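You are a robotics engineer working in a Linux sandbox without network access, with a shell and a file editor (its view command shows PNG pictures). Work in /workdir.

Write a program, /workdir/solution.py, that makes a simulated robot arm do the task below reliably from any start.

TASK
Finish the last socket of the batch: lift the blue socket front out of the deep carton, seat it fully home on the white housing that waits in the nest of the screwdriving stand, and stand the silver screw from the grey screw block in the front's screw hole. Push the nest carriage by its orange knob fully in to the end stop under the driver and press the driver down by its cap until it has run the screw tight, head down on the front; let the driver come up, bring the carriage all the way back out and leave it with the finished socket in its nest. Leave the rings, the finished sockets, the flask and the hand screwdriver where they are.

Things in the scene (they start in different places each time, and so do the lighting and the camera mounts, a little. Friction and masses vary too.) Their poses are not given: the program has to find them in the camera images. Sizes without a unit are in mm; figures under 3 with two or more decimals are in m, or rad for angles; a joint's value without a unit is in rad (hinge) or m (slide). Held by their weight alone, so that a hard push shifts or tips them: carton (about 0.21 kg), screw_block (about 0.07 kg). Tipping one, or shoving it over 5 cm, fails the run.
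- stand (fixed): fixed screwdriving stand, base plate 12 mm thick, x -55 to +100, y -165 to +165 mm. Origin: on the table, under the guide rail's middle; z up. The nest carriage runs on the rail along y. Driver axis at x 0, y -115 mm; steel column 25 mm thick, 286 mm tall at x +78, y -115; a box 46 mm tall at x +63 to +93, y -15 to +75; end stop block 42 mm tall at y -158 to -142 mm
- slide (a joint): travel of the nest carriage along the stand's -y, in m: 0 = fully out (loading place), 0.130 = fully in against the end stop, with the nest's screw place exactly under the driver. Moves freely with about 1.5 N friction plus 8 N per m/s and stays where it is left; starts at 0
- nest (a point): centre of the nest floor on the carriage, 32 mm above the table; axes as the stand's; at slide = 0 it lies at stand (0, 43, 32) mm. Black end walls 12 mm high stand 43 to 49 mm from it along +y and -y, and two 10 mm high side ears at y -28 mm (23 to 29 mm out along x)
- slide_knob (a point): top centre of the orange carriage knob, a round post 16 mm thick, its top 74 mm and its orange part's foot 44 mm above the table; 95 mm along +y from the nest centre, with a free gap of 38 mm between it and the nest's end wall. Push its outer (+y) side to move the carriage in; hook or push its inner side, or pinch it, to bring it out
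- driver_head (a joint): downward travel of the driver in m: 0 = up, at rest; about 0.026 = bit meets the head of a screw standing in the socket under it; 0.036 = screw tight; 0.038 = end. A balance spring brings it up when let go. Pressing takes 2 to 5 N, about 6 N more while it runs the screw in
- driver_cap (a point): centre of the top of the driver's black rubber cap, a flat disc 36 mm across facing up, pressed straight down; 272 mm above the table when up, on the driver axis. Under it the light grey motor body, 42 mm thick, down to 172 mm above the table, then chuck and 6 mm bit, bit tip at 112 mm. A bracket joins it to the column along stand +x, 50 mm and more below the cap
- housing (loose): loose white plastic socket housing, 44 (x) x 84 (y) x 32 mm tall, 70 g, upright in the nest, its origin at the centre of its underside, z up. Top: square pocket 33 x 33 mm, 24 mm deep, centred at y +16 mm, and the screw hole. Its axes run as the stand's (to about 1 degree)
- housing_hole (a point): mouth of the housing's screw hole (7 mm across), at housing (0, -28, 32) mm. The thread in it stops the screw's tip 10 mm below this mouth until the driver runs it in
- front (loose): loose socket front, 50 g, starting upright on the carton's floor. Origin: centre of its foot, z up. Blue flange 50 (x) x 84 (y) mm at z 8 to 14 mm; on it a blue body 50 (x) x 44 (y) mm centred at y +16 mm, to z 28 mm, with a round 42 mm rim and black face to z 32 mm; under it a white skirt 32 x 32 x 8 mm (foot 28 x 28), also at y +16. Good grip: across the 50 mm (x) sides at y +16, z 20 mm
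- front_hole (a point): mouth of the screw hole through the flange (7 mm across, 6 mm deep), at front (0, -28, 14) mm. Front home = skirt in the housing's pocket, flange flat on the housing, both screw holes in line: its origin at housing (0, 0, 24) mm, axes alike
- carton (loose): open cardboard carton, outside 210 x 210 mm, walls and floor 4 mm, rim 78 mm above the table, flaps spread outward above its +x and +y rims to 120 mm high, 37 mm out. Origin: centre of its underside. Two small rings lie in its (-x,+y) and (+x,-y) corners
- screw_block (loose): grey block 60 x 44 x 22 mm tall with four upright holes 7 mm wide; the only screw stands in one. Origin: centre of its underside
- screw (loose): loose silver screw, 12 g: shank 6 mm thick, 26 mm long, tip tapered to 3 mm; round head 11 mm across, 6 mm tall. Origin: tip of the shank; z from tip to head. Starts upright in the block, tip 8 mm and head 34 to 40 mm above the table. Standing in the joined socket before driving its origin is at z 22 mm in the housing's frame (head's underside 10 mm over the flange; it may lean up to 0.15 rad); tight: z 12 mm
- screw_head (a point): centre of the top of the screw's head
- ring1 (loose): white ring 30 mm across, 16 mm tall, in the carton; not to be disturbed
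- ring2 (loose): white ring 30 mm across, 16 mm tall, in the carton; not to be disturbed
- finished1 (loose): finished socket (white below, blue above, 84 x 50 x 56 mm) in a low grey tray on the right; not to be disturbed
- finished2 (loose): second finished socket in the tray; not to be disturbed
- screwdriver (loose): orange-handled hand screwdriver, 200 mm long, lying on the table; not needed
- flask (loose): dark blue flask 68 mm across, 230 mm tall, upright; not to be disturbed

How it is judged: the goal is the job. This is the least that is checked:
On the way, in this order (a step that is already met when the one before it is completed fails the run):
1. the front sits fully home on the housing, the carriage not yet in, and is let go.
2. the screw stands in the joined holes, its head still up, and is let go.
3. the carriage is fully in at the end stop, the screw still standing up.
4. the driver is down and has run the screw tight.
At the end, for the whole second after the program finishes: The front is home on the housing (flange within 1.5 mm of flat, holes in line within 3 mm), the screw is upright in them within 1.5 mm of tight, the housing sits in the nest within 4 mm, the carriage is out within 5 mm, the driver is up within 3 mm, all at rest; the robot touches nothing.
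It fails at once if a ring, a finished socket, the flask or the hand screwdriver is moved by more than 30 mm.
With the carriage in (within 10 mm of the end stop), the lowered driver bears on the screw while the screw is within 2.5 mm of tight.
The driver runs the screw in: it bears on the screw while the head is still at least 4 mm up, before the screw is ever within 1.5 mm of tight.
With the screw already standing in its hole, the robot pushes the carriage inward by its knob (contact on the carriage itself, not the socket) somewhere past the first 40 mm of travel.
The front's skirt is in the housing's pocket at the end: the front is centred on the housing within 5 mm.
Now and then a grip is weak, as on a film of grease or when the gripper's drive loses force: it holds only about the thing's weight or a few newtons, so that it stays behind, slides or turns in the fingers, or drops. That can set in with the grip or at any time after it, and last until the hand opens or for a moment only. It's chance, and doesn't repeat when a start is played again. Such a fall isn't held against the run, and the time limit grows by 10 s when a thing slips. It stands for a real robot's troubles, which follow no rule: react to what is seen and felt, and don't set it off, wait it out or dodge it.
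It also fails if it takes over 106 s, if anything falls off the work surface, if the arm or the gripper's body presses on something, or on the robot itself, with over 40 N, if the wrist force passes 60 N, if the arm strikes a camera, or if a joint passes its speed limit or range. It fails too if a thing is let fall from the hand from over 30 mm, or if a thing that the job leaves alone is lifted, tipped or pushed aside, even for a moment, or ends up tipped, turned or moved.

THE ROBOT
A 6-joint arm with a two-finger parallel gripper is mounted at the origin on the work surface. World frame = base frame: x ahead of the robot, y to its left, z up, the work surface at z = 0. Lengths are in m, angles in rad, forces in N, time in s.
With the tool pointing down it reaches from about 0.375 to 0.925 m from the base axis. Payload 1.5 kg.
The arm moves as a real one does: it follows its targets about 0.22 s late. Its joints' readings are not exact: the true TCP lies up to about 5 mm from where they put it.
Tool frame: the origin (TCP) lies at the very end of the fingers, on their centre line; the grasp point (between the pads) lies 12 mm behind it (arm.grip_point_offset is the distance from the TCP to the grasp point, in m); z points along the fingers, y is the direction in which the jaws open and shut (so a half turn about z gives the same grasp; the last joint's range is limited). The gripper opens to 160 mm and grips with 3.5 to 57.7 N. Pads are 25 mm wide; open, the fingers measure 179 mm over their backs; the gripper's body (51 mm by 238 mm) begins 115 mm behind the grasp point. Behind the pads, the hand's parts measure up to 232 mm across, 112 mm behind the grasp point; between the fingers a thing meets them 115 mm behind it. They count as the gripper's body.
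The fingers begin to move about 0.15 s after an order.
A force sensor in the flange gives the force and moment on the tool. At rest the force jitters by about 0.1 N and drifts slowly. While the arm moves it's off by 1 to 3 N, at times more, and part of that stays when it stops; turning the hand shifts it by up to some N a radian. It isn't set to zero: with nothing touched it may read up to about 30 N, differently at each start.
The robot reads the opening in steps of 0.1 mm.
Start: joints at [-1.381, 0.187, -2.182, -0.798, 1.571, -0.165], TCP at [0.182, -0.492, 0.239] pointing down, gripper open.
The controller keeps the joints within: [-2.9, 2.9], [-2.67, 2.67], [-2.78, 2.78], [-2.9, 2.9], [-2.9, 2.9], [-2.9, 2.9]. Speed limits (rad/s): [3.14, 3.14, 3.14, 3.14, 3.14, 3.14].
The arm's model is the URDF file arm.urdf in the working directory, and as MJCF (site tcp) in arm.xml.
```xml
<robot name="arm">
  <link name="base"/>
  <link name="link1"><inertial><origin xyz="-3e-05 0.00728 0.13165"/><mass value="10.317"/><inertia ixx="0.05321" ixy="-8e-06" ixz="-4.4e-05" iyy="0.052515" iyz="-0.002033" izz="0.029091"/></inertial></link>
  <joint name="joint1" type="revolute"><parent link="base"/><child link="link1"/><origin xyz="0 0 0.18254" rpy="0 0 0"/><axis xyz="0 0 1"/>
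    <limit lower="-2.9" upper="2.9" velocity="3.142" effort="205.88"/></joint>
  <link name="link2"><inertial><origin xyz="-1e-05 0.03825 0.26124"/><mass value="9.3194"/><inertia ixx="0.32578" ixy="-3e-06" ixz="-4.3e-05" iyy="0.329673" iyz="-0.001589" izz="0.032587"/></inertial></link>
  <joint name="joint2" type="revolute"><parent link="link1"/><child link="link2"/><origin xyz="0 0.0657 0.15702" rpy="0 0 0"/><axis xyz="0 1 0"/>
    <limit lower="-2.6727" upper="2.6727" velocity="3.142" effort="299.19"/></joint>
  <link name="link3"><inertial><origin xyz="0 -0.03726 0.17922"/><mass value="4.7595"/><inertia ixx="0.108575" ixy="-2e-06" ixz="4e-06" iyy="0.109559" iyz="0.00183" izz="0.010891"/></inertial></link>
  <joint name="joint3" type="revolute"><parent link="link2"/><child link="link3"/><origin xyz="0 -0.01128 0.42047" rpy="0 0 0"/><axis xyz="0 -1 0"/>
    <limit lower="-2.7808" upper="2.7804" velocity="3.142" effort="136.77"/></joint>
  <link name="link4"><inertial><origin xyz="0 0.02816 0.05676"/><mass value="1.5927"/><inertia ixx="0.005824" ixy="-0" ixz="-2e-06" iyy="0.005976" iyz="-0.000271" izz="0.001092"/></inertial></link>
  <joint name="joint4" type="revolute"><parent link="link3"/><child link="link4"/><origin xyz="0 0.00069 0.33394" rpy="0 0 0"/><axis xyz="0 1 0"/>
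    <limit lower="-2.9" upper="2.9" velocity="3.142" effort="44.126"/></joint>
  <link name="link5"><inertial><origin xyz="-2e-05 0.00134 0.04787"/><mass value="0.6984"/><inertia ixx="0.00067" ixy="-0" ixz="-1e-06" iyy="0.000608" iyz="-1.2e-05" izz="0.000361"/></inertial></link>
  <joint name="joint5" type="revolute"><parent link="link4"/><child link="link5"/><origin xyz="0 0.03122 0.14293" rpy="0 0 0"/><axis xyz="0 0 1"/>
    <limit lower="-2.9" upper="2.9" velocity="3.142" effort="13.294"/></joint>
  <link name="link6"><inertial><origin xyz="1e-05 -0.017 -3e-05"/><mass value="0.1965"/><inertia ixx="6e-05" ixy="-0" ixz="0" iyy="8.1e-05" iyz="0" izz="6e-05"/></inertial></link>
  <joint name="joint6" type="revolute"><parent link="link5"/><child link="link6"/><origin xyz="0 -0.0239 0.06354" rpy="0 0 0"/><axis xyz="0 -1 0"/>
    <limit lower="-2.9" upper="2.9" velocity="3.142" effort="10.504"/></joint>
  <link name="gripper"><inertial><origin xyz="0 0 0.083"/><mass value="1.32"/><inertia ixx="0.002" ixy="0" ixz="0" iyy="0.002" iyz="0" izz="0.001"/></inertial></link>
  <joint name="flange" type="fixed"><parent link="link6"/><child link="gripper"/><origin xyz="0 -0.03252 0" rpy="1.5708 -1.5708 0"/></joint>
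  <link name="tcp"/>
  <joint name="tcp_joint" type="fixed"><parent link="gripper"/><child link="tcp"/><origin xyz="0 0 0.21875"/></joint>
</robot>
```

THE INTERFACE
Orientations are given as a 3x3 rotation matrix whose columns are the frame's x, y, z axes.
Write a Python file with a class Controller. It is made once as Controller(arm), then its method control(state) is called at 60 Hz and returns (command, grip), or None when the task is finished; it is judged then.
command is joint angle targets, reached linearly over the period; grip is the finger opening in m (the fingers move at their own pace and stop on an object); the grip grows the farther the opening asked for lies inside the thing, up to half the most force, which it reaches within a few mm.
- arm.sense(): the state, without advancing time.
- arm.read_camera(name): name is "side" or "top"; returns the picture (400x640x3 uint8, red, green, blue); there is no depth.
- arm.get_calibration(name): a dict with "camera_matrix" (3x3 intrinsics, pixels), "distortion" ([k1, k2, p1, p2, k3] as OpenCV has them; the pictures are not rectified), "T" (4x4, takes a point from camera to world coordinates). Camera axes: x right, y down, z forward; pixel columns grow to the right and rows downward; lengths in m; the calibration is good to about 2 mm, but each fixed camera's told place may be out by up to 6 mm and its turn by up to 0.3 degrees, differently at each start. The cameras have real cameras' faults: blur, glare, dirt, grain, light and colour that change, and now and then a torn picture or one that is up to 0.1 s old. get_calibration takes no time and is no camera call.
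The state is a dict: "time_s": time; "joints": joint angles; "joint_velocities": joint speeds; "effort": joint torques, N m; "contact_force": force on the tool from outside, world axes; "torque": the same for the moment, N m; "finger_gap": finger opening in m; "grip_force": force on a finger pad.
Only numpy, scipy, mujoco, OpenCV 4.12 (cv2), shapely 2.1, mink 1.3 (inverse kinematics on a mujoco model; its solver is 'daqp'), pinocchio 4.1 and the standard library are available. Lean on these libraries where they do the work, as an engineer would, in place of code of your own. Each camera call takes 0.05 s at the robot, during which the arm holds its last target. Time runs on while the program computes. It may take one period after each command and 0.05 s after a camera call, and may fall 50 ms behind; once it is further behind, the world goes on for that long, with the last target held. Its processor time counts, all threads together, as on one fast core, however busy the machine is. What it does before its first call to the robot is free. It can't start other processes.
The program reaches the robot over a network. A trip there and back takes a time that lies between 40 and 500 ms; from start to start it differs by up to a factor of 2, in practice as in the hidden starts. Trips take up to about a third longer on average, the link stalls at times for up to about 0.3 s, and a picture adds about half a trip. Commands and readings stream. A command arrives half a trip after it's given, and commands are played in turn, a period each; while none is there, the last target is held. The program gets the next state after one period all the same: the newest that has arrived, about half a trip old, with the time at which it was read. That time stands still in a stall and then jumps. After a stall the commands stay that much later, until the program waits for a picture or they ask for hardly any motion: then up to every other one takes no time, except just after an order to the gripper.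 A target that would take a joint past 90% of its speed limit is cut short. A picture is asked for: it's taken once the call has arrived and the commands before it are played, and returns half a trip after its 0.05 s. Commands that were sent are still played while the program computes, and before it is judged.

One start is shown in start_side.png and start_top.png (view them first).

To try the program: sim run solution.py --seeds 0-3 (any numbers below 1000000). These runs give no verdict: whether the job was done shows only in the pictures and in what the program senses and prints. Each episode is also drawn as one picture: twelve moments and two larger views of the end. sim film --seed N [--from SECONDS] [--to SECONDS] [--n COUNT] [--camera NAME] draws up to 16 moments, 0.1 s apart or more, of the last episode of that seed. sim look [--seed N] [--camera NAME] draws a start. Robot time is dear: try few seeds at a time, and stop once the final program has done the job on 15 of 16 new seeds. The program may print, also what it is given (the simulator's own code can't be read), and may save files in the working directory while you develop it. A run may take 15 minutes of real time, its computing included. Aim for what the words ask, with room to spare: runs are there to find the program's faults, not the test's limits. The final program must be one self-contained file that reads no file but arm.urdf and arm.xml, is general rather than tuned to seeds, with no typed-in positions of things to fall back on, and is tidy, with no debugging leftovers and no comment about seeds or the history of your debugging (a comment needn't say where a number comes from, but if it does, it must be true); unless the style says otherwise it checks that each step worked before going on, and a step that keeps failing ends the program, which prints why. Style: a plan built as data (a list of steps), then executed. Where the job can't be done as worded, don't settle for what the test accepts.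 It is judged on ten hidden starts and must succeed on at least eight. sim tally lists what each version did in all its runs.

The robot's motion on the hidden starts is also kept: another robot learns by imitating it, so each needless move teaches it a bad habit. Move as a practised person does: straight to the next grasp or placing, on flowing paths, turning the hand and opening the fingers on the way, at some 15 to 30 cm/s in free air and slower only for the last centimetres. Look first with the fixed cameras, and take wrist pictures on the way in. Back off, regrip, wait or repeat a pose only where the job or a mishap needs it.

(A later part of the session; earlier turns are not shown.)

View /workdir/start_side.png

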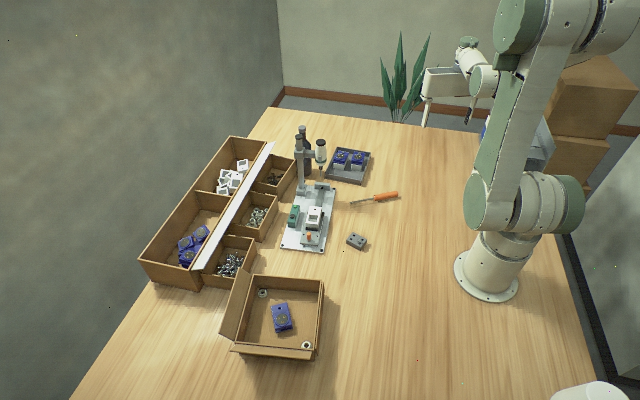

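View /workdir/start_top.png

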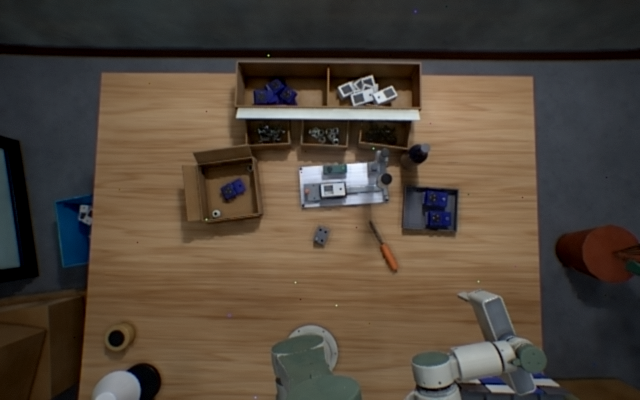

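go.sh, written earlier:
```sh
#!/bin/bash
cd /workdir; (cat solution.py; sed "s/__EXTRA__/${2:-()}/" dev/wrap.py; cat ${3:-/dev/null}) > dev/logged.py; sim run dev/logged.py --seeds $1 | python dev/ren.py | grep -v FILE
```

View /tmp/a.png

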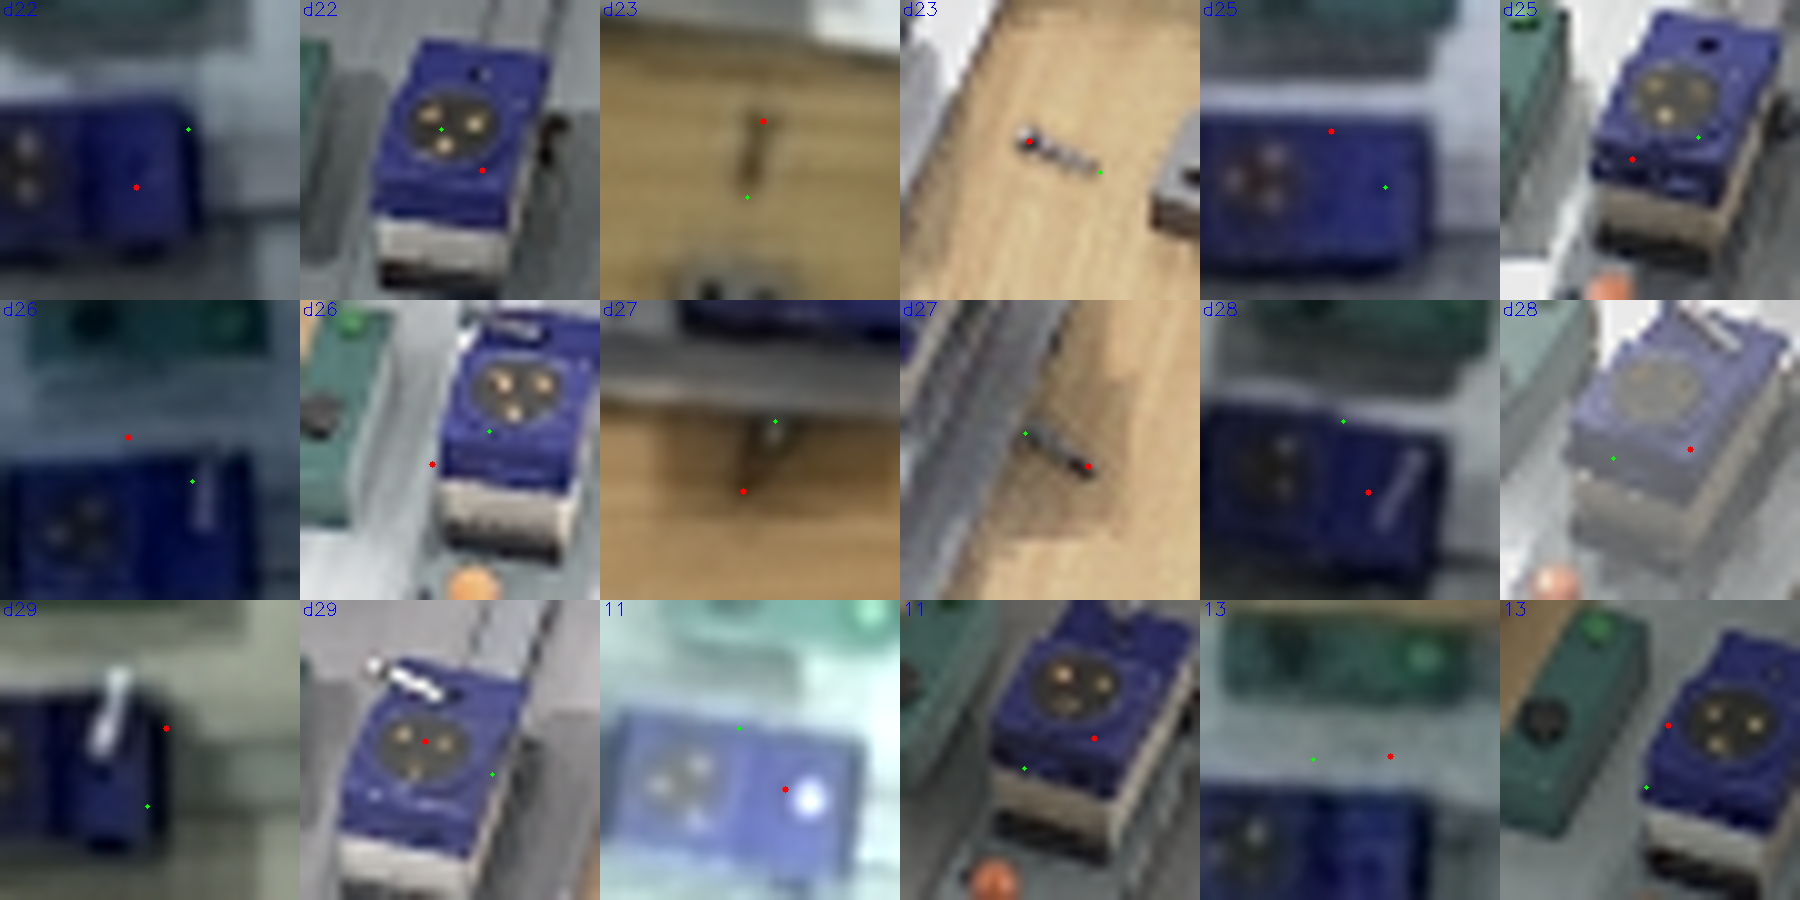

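```bash
cd /workdir && wc -l solution.py && sed -n 1,480p solution.py
```

```bash
cd /workdir && sed -n 481,1100p solution.py
```

```bash
cd /workdir && cat dev/go.sh dev/wrap.py dev/drop.py dev/h9.py dev/h.py dev/show.py; ls dev data; sim tally
```

```text
1157 solution.py
"""Finishes the last socket: front onto the housing, screw in, carriage in, drive, carriage out.

PLAN, at the end of the file, lists the steps; Controller plays them. Things are found by fitting
drawn shapes to the camera pictures. Contact moves are guarded by the wrist force and by how far
the command may run ahead of the arm.

A pose is (x, y, z, yaw, pitch) in m and rad: a turn about the vertical, then one about the thing's
own x axis. The hand's pose is its TCP's, with x along the jaws and z up the fingers.
Shapes and points on things are in mm.
"""
from collections import Counter, deque, namedtuple

import cv2
import mujoco
import numpy as np
import shapely
from scipy.spatial.transform import Rotation

cv2.setNumThreads(1)

MM = 1e-3
DT = 1 / 60


def rotation(pose):
    c, s, cp, sp = np.cos(pose[3]), np.sin(pose[3]), np.cos(pose[4]), np.sin(pose[4])
    return np.array([[c, -s * cp, s * sp], [s, c * cp, -c * sp], [0.0, sp, cp]])


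def place(pose, points):
    """World positions of points given in mm in the frame of a pose."""
    return pose[:3] + MM * np.asarray(points, float) @ rotation(pose).T


def shifted(pose, x=0, y=0, z=0):
    """The pose moved along its own axes, by mm."""
    return np.r_[place(pose, (x, y, z)), pose[3:]]


def offset(frame, pose):
    """Where a pose lies in a frame, in mm."""
    return (pose[:3] - frame[:3]) @ rotation(frame) / MM


def at_height(pose, z):
    return np.r_[pose[:2], z * MM, pose[3:]]


def raised(pose, z):
    return pose + (0, 0, z * MM, 0, 0)


def wrap(angle, period=2 * np.pi):
    return (angle + period / 2) % period - period / 2


class Setback(Exception):
    """A step did not work."""


class LeftBehind(Setback):
    """The fingers slid off a thing that is still in its place."""


class Fallen(Setback):
    """The screw no longer stands in a hole."""


class Unsure(Setback):
    """A step may have worked, but that was not felt."""


# ------------------------------------------------------------------------------------ the things

# Points in the stand's frame, with the carriage out.
POCKET_Y, HOLE_Y, KNOB_Y, DRIVER_Y = 59, 15, 138, -115
HOUSING_TOP, SEATED_Z, FLANGE_TOP, THREAD_Z, CAP_Z = 64, 56, 70, 54, 272
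TRAVEL = 130                     # of the carriage
BIT_MEETS, SCREW_TIGHT = 26, 36  # travel of the driver
CARTON_FLOOR = 4
PLATE_TOP, PLATE_END = 12, 165
STAND_LEVELS = [PLATE_TOP, 32, SEATED_Z, HOUSING_TOP]  # heights at which the front can stand on the stand
HEAD_TO_TIP = 29                 # from the middle of the screw's head
SCREW_TIP_Z = 8                  # in the block
BLOCK_HOLES = [(x, y) for x in (-17, 17) for y in (-10, 10)]

WOOD, STEEL, GREY, BLACK = (175, 135, 95), (150, 153, 158), (105, 107, 112), (30, 30, 32)
WHITE, BLUE, GREEN, ORANGE = (225, 225, 220), (50, 50, 130), (45, 105, 90), (225, 115, 50)

# An upright prism. `shading` is the share by which shadow and gloss may vary its brightness.
Part = namedtuple('Part', 'name outline z0 z1 colour shading')


def rect(x0, x1, y0, y1):
    x0, x1 = sorted((x0, x1))
    return np.array([(x0, y0), (x1, y0), (x1, y1), (x0, y1)], float)


def disc(x, y, diameter):
    angles = np.linspace(0, 2 * np.pi, 12, endpoint=False)
    return np.column_stack([np.cos(angles), np.sin(angles)]) * diameter * 0.512 + (x, y)


HOUSING_PARTS = [
    Part('housing', rect(-22, 22, 1, 85), 32, HOUSING_TOP, WHITE, .05),
    Part('pocket', rect(-16.5, 16.5, 42.5, 75.5), HOUSING_TOP, HOUSING_TOP, STEEL, .3),
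    Part('thread', disc(0, HOLE_Y, 7), HOUSING_TOP, HOUSING_TOP, GREY, .05),
]
BOX = Part('box', rect(63, 93, -15, 75), 12, 46, GREEN, .3)
BEHIND_HOUSING = [
    Part('carriage', rect(-32, 32, -8, 150), 22, 32, GREY, .2),
    Part('wall', rect(-24, 24, -6, 0), 32, 44, BLACK, .05),
    Part('wall', rect(23, 29, 3, 27), 32, 42, BLACK, .05),
]
BEFORE_HOUSING = [
    Part('wall', rect(-29, -23, 3, 27), 32, 42, BLACK, .05),
    Part('wall', rect(-24, 24, 86, 92), 32, 44, BLACK, .05),
    Part('knob', disc(0, KNOB_Y, 16), 44, 74, ORANGE, .1),
]
CARRIAGE_PARTS = BEHIND_HOUSING + HOUSING_PARTS + BEFORE_HOUSING
STAND_PARTS = [
    Part('plate', rect(-55, 100, -PLATE_END, PLATE_END), 0, PLATE_TOP, STEEL, .2),
    *[Part('bolt', disc(x, y, 11), 12, 14, BLACK, .05) for x in (-46, 93) for y in (-157, 157)],
    Part('stop', rect(-30, 30, -158, -142), 12, 42, GREY, .2),
    Part('rail', rect(-12, 12, -142, 140), 12, 20, GREY, .2),
    Part('foot', rect(58, 98, -135, -95), 12, 36, GREY, .3),
    Part('column', disc(78, DRIVER_Y, 25), 36, 286, GREY, .4),
    BOX,
    *CARRIAGE_PARTS,
    Part('motor', disc(0, DRIVER_Y, 42), 172, 262, WHITE, .3),
    Part('cap', disc(0, DRIVER_Y, 36), 262, CAP_Z, BLACK, .1),
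]
# The front's frame has its origin under the middle of the skirt.
FRONT_PARTS = [
    Part('blue', rect(-25, 25, -58, 26), 8, 14, BLUE, .15),
    Part('hole', disc(0, HOLE_Y - POCKET_Y, 7), 14, 14, BLACK, .05),
    Part('blue', rect(-25, 25, -22, 22), 14, 28, BLUE, .15),
    Part('blue', disc(0, 0, 42), 28, 32, BLUE, .15),
    Part('face', disc(0, 0, 33), 32, 32, (60, 60, 60), .2),
    *[Part('pin', disc(x, y, 5), 32, 32, (170, 150, 100), .2) for x, y in ((-8, -4), (8, -4), (0, 9))],
]
BLOCK_PARTS = [
    Part('block', rect(-30, 30, -22, 22), 0, 22, GREY, .03),
    *[Part('hole', disc(x, y, 7), 22, 22, BLACK, .05) for x, y in BLOCK_HOLES],
]
# The origin lies under the head, and the tip points along -y.
LYING_SCREW_PARTS = [
    Part('screw', rect(-2.8, 2.8, -HEAD_TO_TIP, -3), 2, 6, GREY, .3),
    Part('screw', rect(-5, 5, -3, 3), 2, 9, GREY, .3),
]
HAND_PARTS = [
    *[Part('slider', rect(28 * side, 60 * side, -12.5, 12.5), 122, 130, WHITE, .2) for side in (1, -1)],
    Part('hand', rect(-116, 116, -25.5, 25.5), 136, 218, WHITE, .05),
]


def standing_screw_parts(x, y):
    return [Part('shank', disc(x, y, 6), 22, 34, STEEL, .2), Part('head', disc(x, y, 11), 34, 40, STEEL, .2)]


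def finger_parts(side, gap):
    """One finger in the hand's frame, on its +x (side = 1) or -x side; the +x part comes first."""
    inner = gap / 2
    return [Part(('finger', side), rect(side * (inner + 3.5), side * (inner + 9.5), -12.5, 12.5), 0, 120, WHITE, .1),
            Part('pad', rect(side * inner, side * (inner + 3.5), -12.5, 12.5), 0, 70, BLACK, .1)][::side]


# ---------------------------------------------------------------------------------------- vision

class Shape:
    """Groups of parts (body, parts) in painting order; each body has a pose of its own.

    Faces of one name and facing share a patch, whose colour is fitted to each picture.
    Patch 0 is the background.
    """

    def __init__(self, *groups):
        patches, looks = {None: 0}, [(*WOOD, 0.25)]
        self.faces, points, normals, bodies = [], [], [], []
        for body, parts in groups:
            for part in parts:
                for facing, corners, normal in self.faces_of(part):
                    if (part.name, facing) not in patches:
                        patches[part.name, facing] = len(patches)
                        looks.append((*part.colour, part.shading))
                    self.faces.append((patches[part.name, facing], len(points), len(points) + len(corners)))
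                    points += corners
                    bodies += [body] * len(corners)
                    normals.append(normal)
        self.points, self.normals, self.bodies = np.array(points), np.array(normals), np.array(bodies)
        self.anchors = [start for _, start, _ in self.faces]
        self.colours, self.shading = np.float32(looks)[:, :3], np.float32(looks)[:, 3]

    @staticmethod
    def faces_of(part):
        if part.z1 > part.z0:
            for a, b in zip(part.outline, np.roll(part.outline, -1, axis=0)):
                normal = (b[1] - a[1], a[0] - b[0], 0.0)
                facing = int(np.arctan2(normal[1], normal[0]) / (np.pi / 2) + 4.4) % 4
                yield facing, [(*a, part.z0), (*b, part.z0), (*b, part.z1), (*a, part.z1)], normal
        yield 'top', [(*corner, part.z1) for corner in part.outline], (0.0, 0.0, 1.0)

    def placed(self, poses):
        """World corners and face normals."""
        turns = np.array([rotation(pose) for pose in poses])[self.bodies]
        points = poses[self.bodies, :3] + MM * np.einsum('nij,nj->ni', turns, self.points)
        return points, np.einsum('nij,nj->ni', turns[self.anchors], self.normals)

    def paint(self, size, pixels, shown):
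        canvas, fixed = np.zeros(size, np.uint8), np.int32(np.round(pixels * 16))
        for i in np.flatnonzero(shown):
            patch, start, stop = self.faces[i]
            cv2.fillConvexPoly(canvas, fixed[start:stop], patch, cv2.LINE_8, 4)
        return canvas


STAND, FRONT, BLOCK = (Shape((0, parts)) for parts in (STAND_PARTS, FRONT_PARTS, BLOCK_PARTS))
LYING_SCREW = Shape((0, LYING_SCREW_PARTS))
HOUSING = Shape((1, [BOX] + BEHIND_HOUSING), (0, HOUSING_PARTS), (1, BEFORE_HOUSING))


def blur(image, sigma):
    return cv2.GaussianBlur(image, (0, 0), sigma, borderType=cv2.BORDER_REPLICATE)


class Camera:
    # Smoothing applied to a picture, and the blur it then has in brightness and in colour (pixels).
    OPTICS = {'top': (0.5, 0.85, 2.3), 'side': (0.7, 0.8, 1.05)}

    def __init__(self, arm, name):
        self.arm, self.name = arm, name
        self.smoothing, self.luma_blur, self.chroma_blur = self.OPTICS[name]
        calibration = arm.get_calibration(name)
        self.K = np.asarray(calibration['camera_matrix'], float)
        self.distortion = np.asarray(calibration['distortion'], float)
        T = np.asarray(calibration['T'], float)
        self.R, self.centre = T[:3, :3], T[:3, 3].copy()

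    def read(self):
        return np.float32(self.arm.read_camera(self.name))

    def project(self, points):
        p = (points - self.centre) @ self.R
        xy = p[..., :2] / p[..., 2:]
        k1, k2, p1, p2, k3 = self.distortion
        r2 = (xy ** 2).sum(-1, keepdims=True)
        xy = xy * (1 + r2 * (k1 + r2 * (k2 + r2 * k3)) + 2 * (xy @ [[p2], [p1]])) + r2 * (p2, p1)
        return xy * self.K.diagonal()[:2] + self.K[:2, 2]

    def slid(self, pose, z):
        """The pose moved along the line of sight to a height of z mm."""
        sight = pose[:3] - self.centre
        return np.r_[self.centre + sight * (z * MM - self.centre[2]) / sight[2], pose[3:]]

    def sample(self, image, points):
        """The image's values at a 2-D array of world points."""
        return cv2.remap(image, np.float32(self.project(points)), None, cv2.INTER_LINEAR,
                         borderMode=cv2.BORDER_REPLICATE)


YCC = np.float32([[.299, .587, .114], [-.169, -.331, .5], [.5, -.419, -.081]])
# What a fit may change, as (body, pose entry).
SLIDE, SLIDE_SECOND, TURN, TILT = [(0, 0), (0, 1)], [(1, 0), (1, 1)], [(0, 3)], [(0, 4)]


class Fit:
    """Compares a shape with the part of a picture that lies around the shape's body 0.

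    With `radius`, the part within so many mm of that body's origin is taken instead.
    """
    FINE, MARGIN = 6, 5

    def __init__(self, shape, camera, picture, poses, colour_weight=2.0, radius=None):
        self.shape, self.camera, self.poses = shape, camera, np.array(poses, float, ndmin=2)
        if radius:
            pixels = camera.project(place(self.poses[0], np.c_[disc(0, 0, 2 * radius), np.zeros(12)]))
        else:
            pixels = camera.project(shape.placed(self.poses)[0][shape.bodies == 0])
        limit = np.array(picture.shape[1::-1])
        self.corner = np.clip(np.int32(pixels.min(0)) - self.MARGIN, 0, limit - 2)
        end = np.clip(np.int32(pixels.max(0)) + self.MARGIN + 2, self.corner + 2, limit)
        self.size = w, h = tuple(int(v) for v in end - self.corner)
        window = blur(picture[self.corner[1]:end[1], self.corner[0]:end[0]], camera.smoothing)
        self.seen = window.reshape(-1, 3) @ YCC.T
        self.seen *= np.float32([1, colour_weight, colour_weight]) / (0.03 * self.seen[:, 0].mean() + 1)
        self.cell = np.arange(h * self.FINE)[:, None] // self.FINE * w + np.arange(w * self.FINE) // self.FINE
        outline = cv2.convexHull(np.int32(np.round(pixels - self.corner)))
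        near = cv2.fillConvexPoly(np.zeros((h, w), np.float32), outline, 1)
        self.near = cv2.dilate(near, np.ones((9, 9))).ravel() + 1e-6

    def labels(self, poses):
        points, normals = self.shape.placed(poses)
        shown = ((self.camera.centre - points[self.shape.anchors]) * normals).sum(1) > 0
        pixels = (self.camera.project(points) - self.corner + 0.5) * self.FINE - 0.5
        return self.shape.paint(self.cell.shape, pixels, shown)

    def draw(self, poses):
        sharp = cv2.resize(np.take(self.colours, self.labels(poses), axis=0), self.size, interpolation=cv2.INTER_AREA)
        return np.dstack([blur(sharp[..., 0], self.camera.luma_blur),
                          blur(sharp[..., 1:], self.camera.chroma_blur)]).reshape(-1, 3)

    def explain(self):
        """Fits the patch colours, and sets `match`: the share of the picture's contrast explained."""
        (w, h), n = self.size, len(self.shape.colours)
        cover = np.bincount((self.cell * n + self.labels(self.poses)).ravel(), minlength=w * h * n).reshape(h, w, n)
        shown = np.flatnonzero(cover.any((0, 1)))
        cover = np.float32(cover[..., shown]) / self.FINE ** 2
        self.colours = np.zeros((n, 3), np.float32)
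        self.residual, self.shade = np.empty_like(self.seen), np.empty_like(self.seen)
        for channels, sigma, prior in ((np.s_[:1], self.camera.luma_blur, 0.02),
                                       (np.s_[1:], self.camera.chroma_blur, 0.1)):
            A = blur(cover, sigma).reshape(w * h, -1)
            weighted = A.T * self.near
            total = weighted @ self.seen[:, channels]
            mean = total / weighted.sum(1)[:, None]
            colours = np.linalg.solve(weighted @ A + prior * np.eye(len(shown)), total + prior * mean)
            self.colours[shown, channels] = colours
            self.residual[:, channels] = self.seen[:, channels] - A @ colours
            self.shade[:, channels] = A @ (colours * self.shape.shading[shown, None])
        self.misfit = (self.whiten(self.residual) ** 2).sum(1) / 9
        self.cost = self.near @ np.log1p(self.misfit)
        spread = self.seen - np.average(self.seen, 0, self.near)
        self.match = 1 - (self.near @ self.residual ** 2).sum() / ((self.near @ spread ** 2).sum() + 1e-6)
        return self

    def best_of(self, candidates):
        """Takes on the set of poses that explains the picture best."""
        costs = []
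        for self.poses in candidates:
            costs.append(self.explain().cost)
        self.poses = candidates[np.argmin(costs)]
        return self

    def scan(self, distances):
        """Moves body 0 along its y axis to the best of these distances (mm), and refines that."""
        start = self.poses[0]
        self.best_of([np.array([shifted(start, y=y), *self.poses[1:]]) for y in distances])
        return offset(start, self.refine([(0, 1)], rounds=4).poses[0])[1]

    def whiten(self, difference):
        """Plays down the part of a colour difference that a shadow could have caused."""
        size2 = (self.shade ** 2).sum(1, keepdims=True) + 1e-6
        along = (difference * self.shade).sum(1, keepdims=True) / size2
        return difference - self.shade * along * (1 - 1 / np.sqrt(1 + size2))

    def refine(self, free=SLIDE + TURN, rounds=8):
        """Robust Gauss-Newton on the free pose entries."""
        radius = np.abs(self.shape.points[self.shape.bodies == 0, :2]).max()
        steps = np.zeros((len(free), *self.poses.shape))
        for step, (body, entry) in zip(steps, free):
            step[body, entry] = 1.5 * MM if entry < 3 else 2 / radius
        for _ in range(rounds):
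            self.explain()
            weight = np.sqrt(self.near / (1 + self.misfit))[:, None]
            slopes = [(self.draw(self.poses + step) - self.draw(self.poses - step)) / 2 for step in steps]
            J = np.column_stack([(weight * self.whiten(slope)).ravel() for slope in slopes])
            error = (weight * self.whiten(self.residual)).ravel()
            move = np.linalg.solve(J.T @ J + 0.5 * np.eye(len(free)), J.T @ error)
            self.poses = self.poses + np.tensordot(np.clip(1.3 * move, -2, 2), steps, 1)
            if np.abs(move).max() < 0.05:
                break
        return self


def contrast(picture):
    """Brightness, warmth and greenness, little changed by the light's strength and colour."""
    return cv2.transform(np.log(picture + 20), np.array([[.1, .1, .1], [1, 0, -1], [-.8, 1.6, -.8]]))


REACH = np.array([[0.33, -0.33], [0.78, 0.48]])  # the part of the table that is searched
ALL_YAWS = np.radians(np.arange(-180, 180, 15))


def around(pose, radius):
    return np.array([pose[:2] - radius, pose[:2] + radius])


def search(shape, camera, picture, z, cell, area=REACH, yaws=ALL_YAWS):
    """The score and rough pose of a shape standing z mm high, by matching its plan view."""
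    pad = int(np.ceil((np.linalg.norm(shape.points[:, :2], axis=1).max() + 15) * MM / cell))
    nx, ny = np.int32((area[1] - area[0]) / cell) + 1
    xs, ys = (low + cell * np.arange(-pad, n + pad) for low, n in zip(area[0], (nx, ny)))
    grid = np.stack(np.broadcast_arrays(xs, ys[:, None], (z + 18) * MM), -1)
    plan = contrast(camera.sample(blur(picture, 100 * cell), grid))
    found = []
    for yaw in yaws:
        flat = place(np.array([0, 0, 0, yaw, 0]), shape.points)[:, :2] / cell
        origin = np.int32(np.ceil(15 * MM / cell - flat.min(0)))
        w, h = origin + np.int32(np.ceil(15 * MM / cell + flat.max(0))) + 1
        patches = shape.paint((4 * h, 4 * w), (flat + origin) * 4 + 1.5, shape.normals[:, 2] > 0)
        template = contrast(blur(cv2.resize(shape.colours[patches], (w, h), interpolation=cv2.INTER_AREA), 0.5))
        window = plan[pad - origin[1]:, pad - origin[0]:][:ny + h - 1, :nx + w - 1]
        _, score, _, (i, j) = cv2.minMaxLoc(cv2.matchTemplate(window, template, cv2.TM_CCOEFF_NORMED))
        found.append((score, np.array([xs[pad + i], ys[pad + j], z * MM, yaw, 0])))
    return max(found, key=lambda item: item[0])


def filled_hole(camera, picture, block):
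    """Lines the block up on its three dark holes. Returns its pose and the hole that is not dark, if any."""
    brightness = np.log(picture @ YCC[0] + 20)
    darkness = blur(brightness, 1.8) - blur(brightness, 0.7)
    span = np.arange(-7, 8) * MM
    shifts = np.stack(np.meshgrid(span, span, [0]), -1).reshape(-1, 1, 3)
    turned = [block + (0, 0, 0, turn, 0) for turn in np.radians(np.arange(-12, 13, 2))]
    mouths = np.array([place(pose, [(x, y, 22) for x, y in BLOCK_HOLES]) + shifts for pose in turned])
    dark = camera.sample(darkness, mouths.reshape(-1, 4, 3))
    score = dark.sum(1, keepdims=True) - 1.5 * dark
    best, hole = np.unravel_index(score.argmax(), score.shape)
    if dark[best, hole] > 0.4 * np.median(dark[best]):
        hole = None
    turn, shift = divmod(best, len(shifts))
    return turned[turn] + np.r_[shifts[shift, 0], 0, 0], hole


def midway(first, second):
    difference = second - first
    difference[3] = wrap(difference[3])
    return first + difference / 2


class Eyes:
    """Both fixed cameras. Their told places are corrected as things of known place are seen."""

    def __init__(self, arm):
        self.cameras = self.top, self.side = Camera(arm, 'top'), Camera(arm, 'side')
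        self.pictures = {}

    def look(self):
        self.pictures = {camera: camera.read() for camera in self.cameras}

    def fit(self, shape, camera, poses, **options):
        return Fit(shape, camera, self.pictures[camera], poses, **options)

    def sight(self, name, shape, heights, cell, yaws=ALL_YAWS):
        """A thing's pose in the top and in the side picture, at the height where they agree best."""
        score, pose = search(shape, self.top, self.pictures[self.top], heights[0], cell, yaws=yaws)
        top = self.fit(shape, self.top, pose).refine().poses[0]
        area = around(top, 0.03 + np.ptp(heights) * MM)
        side_score, pose = search(shape, self.side, self.pictures[self.side], heights[0], 0.004, area, [top[3]])
        side = self.fit(shape, self.side, pose).refine().poses[0]
        top, side = min(((self.top.slid(top, z), self.side.slid(side, z)) for z in heights),
                        key=lambda pair: np.linalg.norm(offset(*pair)))
        print(name, score, side_score, offset(top, side), top[2])
        if min(score, side_score) < 0.6 or np.linalg.norm(offset(top, side)) > 28 or abs(wrap(top[3] - side[3])) > 0.2:
            raise Setback(f'the {name} is not seen clearly by both cameras')
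        return top, side

    def find_stand(self):
        """The stand's pose, placed by the housing. From here on both cameras agree about it."""
        rough = self.sight('stand', STAND, [0], 0.010)
        sightings = [self.fit(HOUSING, camera, [pose, pose]).refine(SLIDE).poses[0]
                     for camera, pose in zip(self.cameras, rough)]
        stand = midway(*sightings)
        for camera, pose in zip(self.cameras, sightings):
            camera.centre += shifted(stand, y=43)[:3] - shifted(pose, y=43)[:3]
        return stand

    def find_front(self, heights):
        front = midway(*self.sight('front', FRONT, heights, 0.007))
        front[3] = wrap(front[3])
        return front

    def find_block(self):
        """The block's pose, and that of the screw's tip if it stands in the block."""
        top, side = self.sight('screw block', BLOCK, [0], 0.006, ALL_YAWS[:len(ALL_YAWS) // 2])
        top, hole = filled_hole(self.top, self.pictures[self.top], top)
        if hole is None:
            return midway(top, side), None
        shape = Shape((0, BLOCK_PARTS + standing_screw_parts(*BLOCK_HOLES[hole])))
        top = self.fit(shape, self.top, top, colour_weight=0.5).refine().poses[0]
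        side = self.fit(shape, self.side, side).refine().poses[0]
        block = midway(top, side)
        return block, shifted(block, *BLOCK_HOLES[hole], SCREW_TIP_Z)

    def find_lying_screw(self, before, floors):
        """The screw's pose on one of the floors (height, area), by what is new since `before`."""
        changes, thin = {}, {}
        for camera in self.cameras:
            change = np.log((self.pictures[camera] + 10) / (before[camera] + 10))
            changes[camera] = 128 * np.exp(change - blur(change, 10))
```

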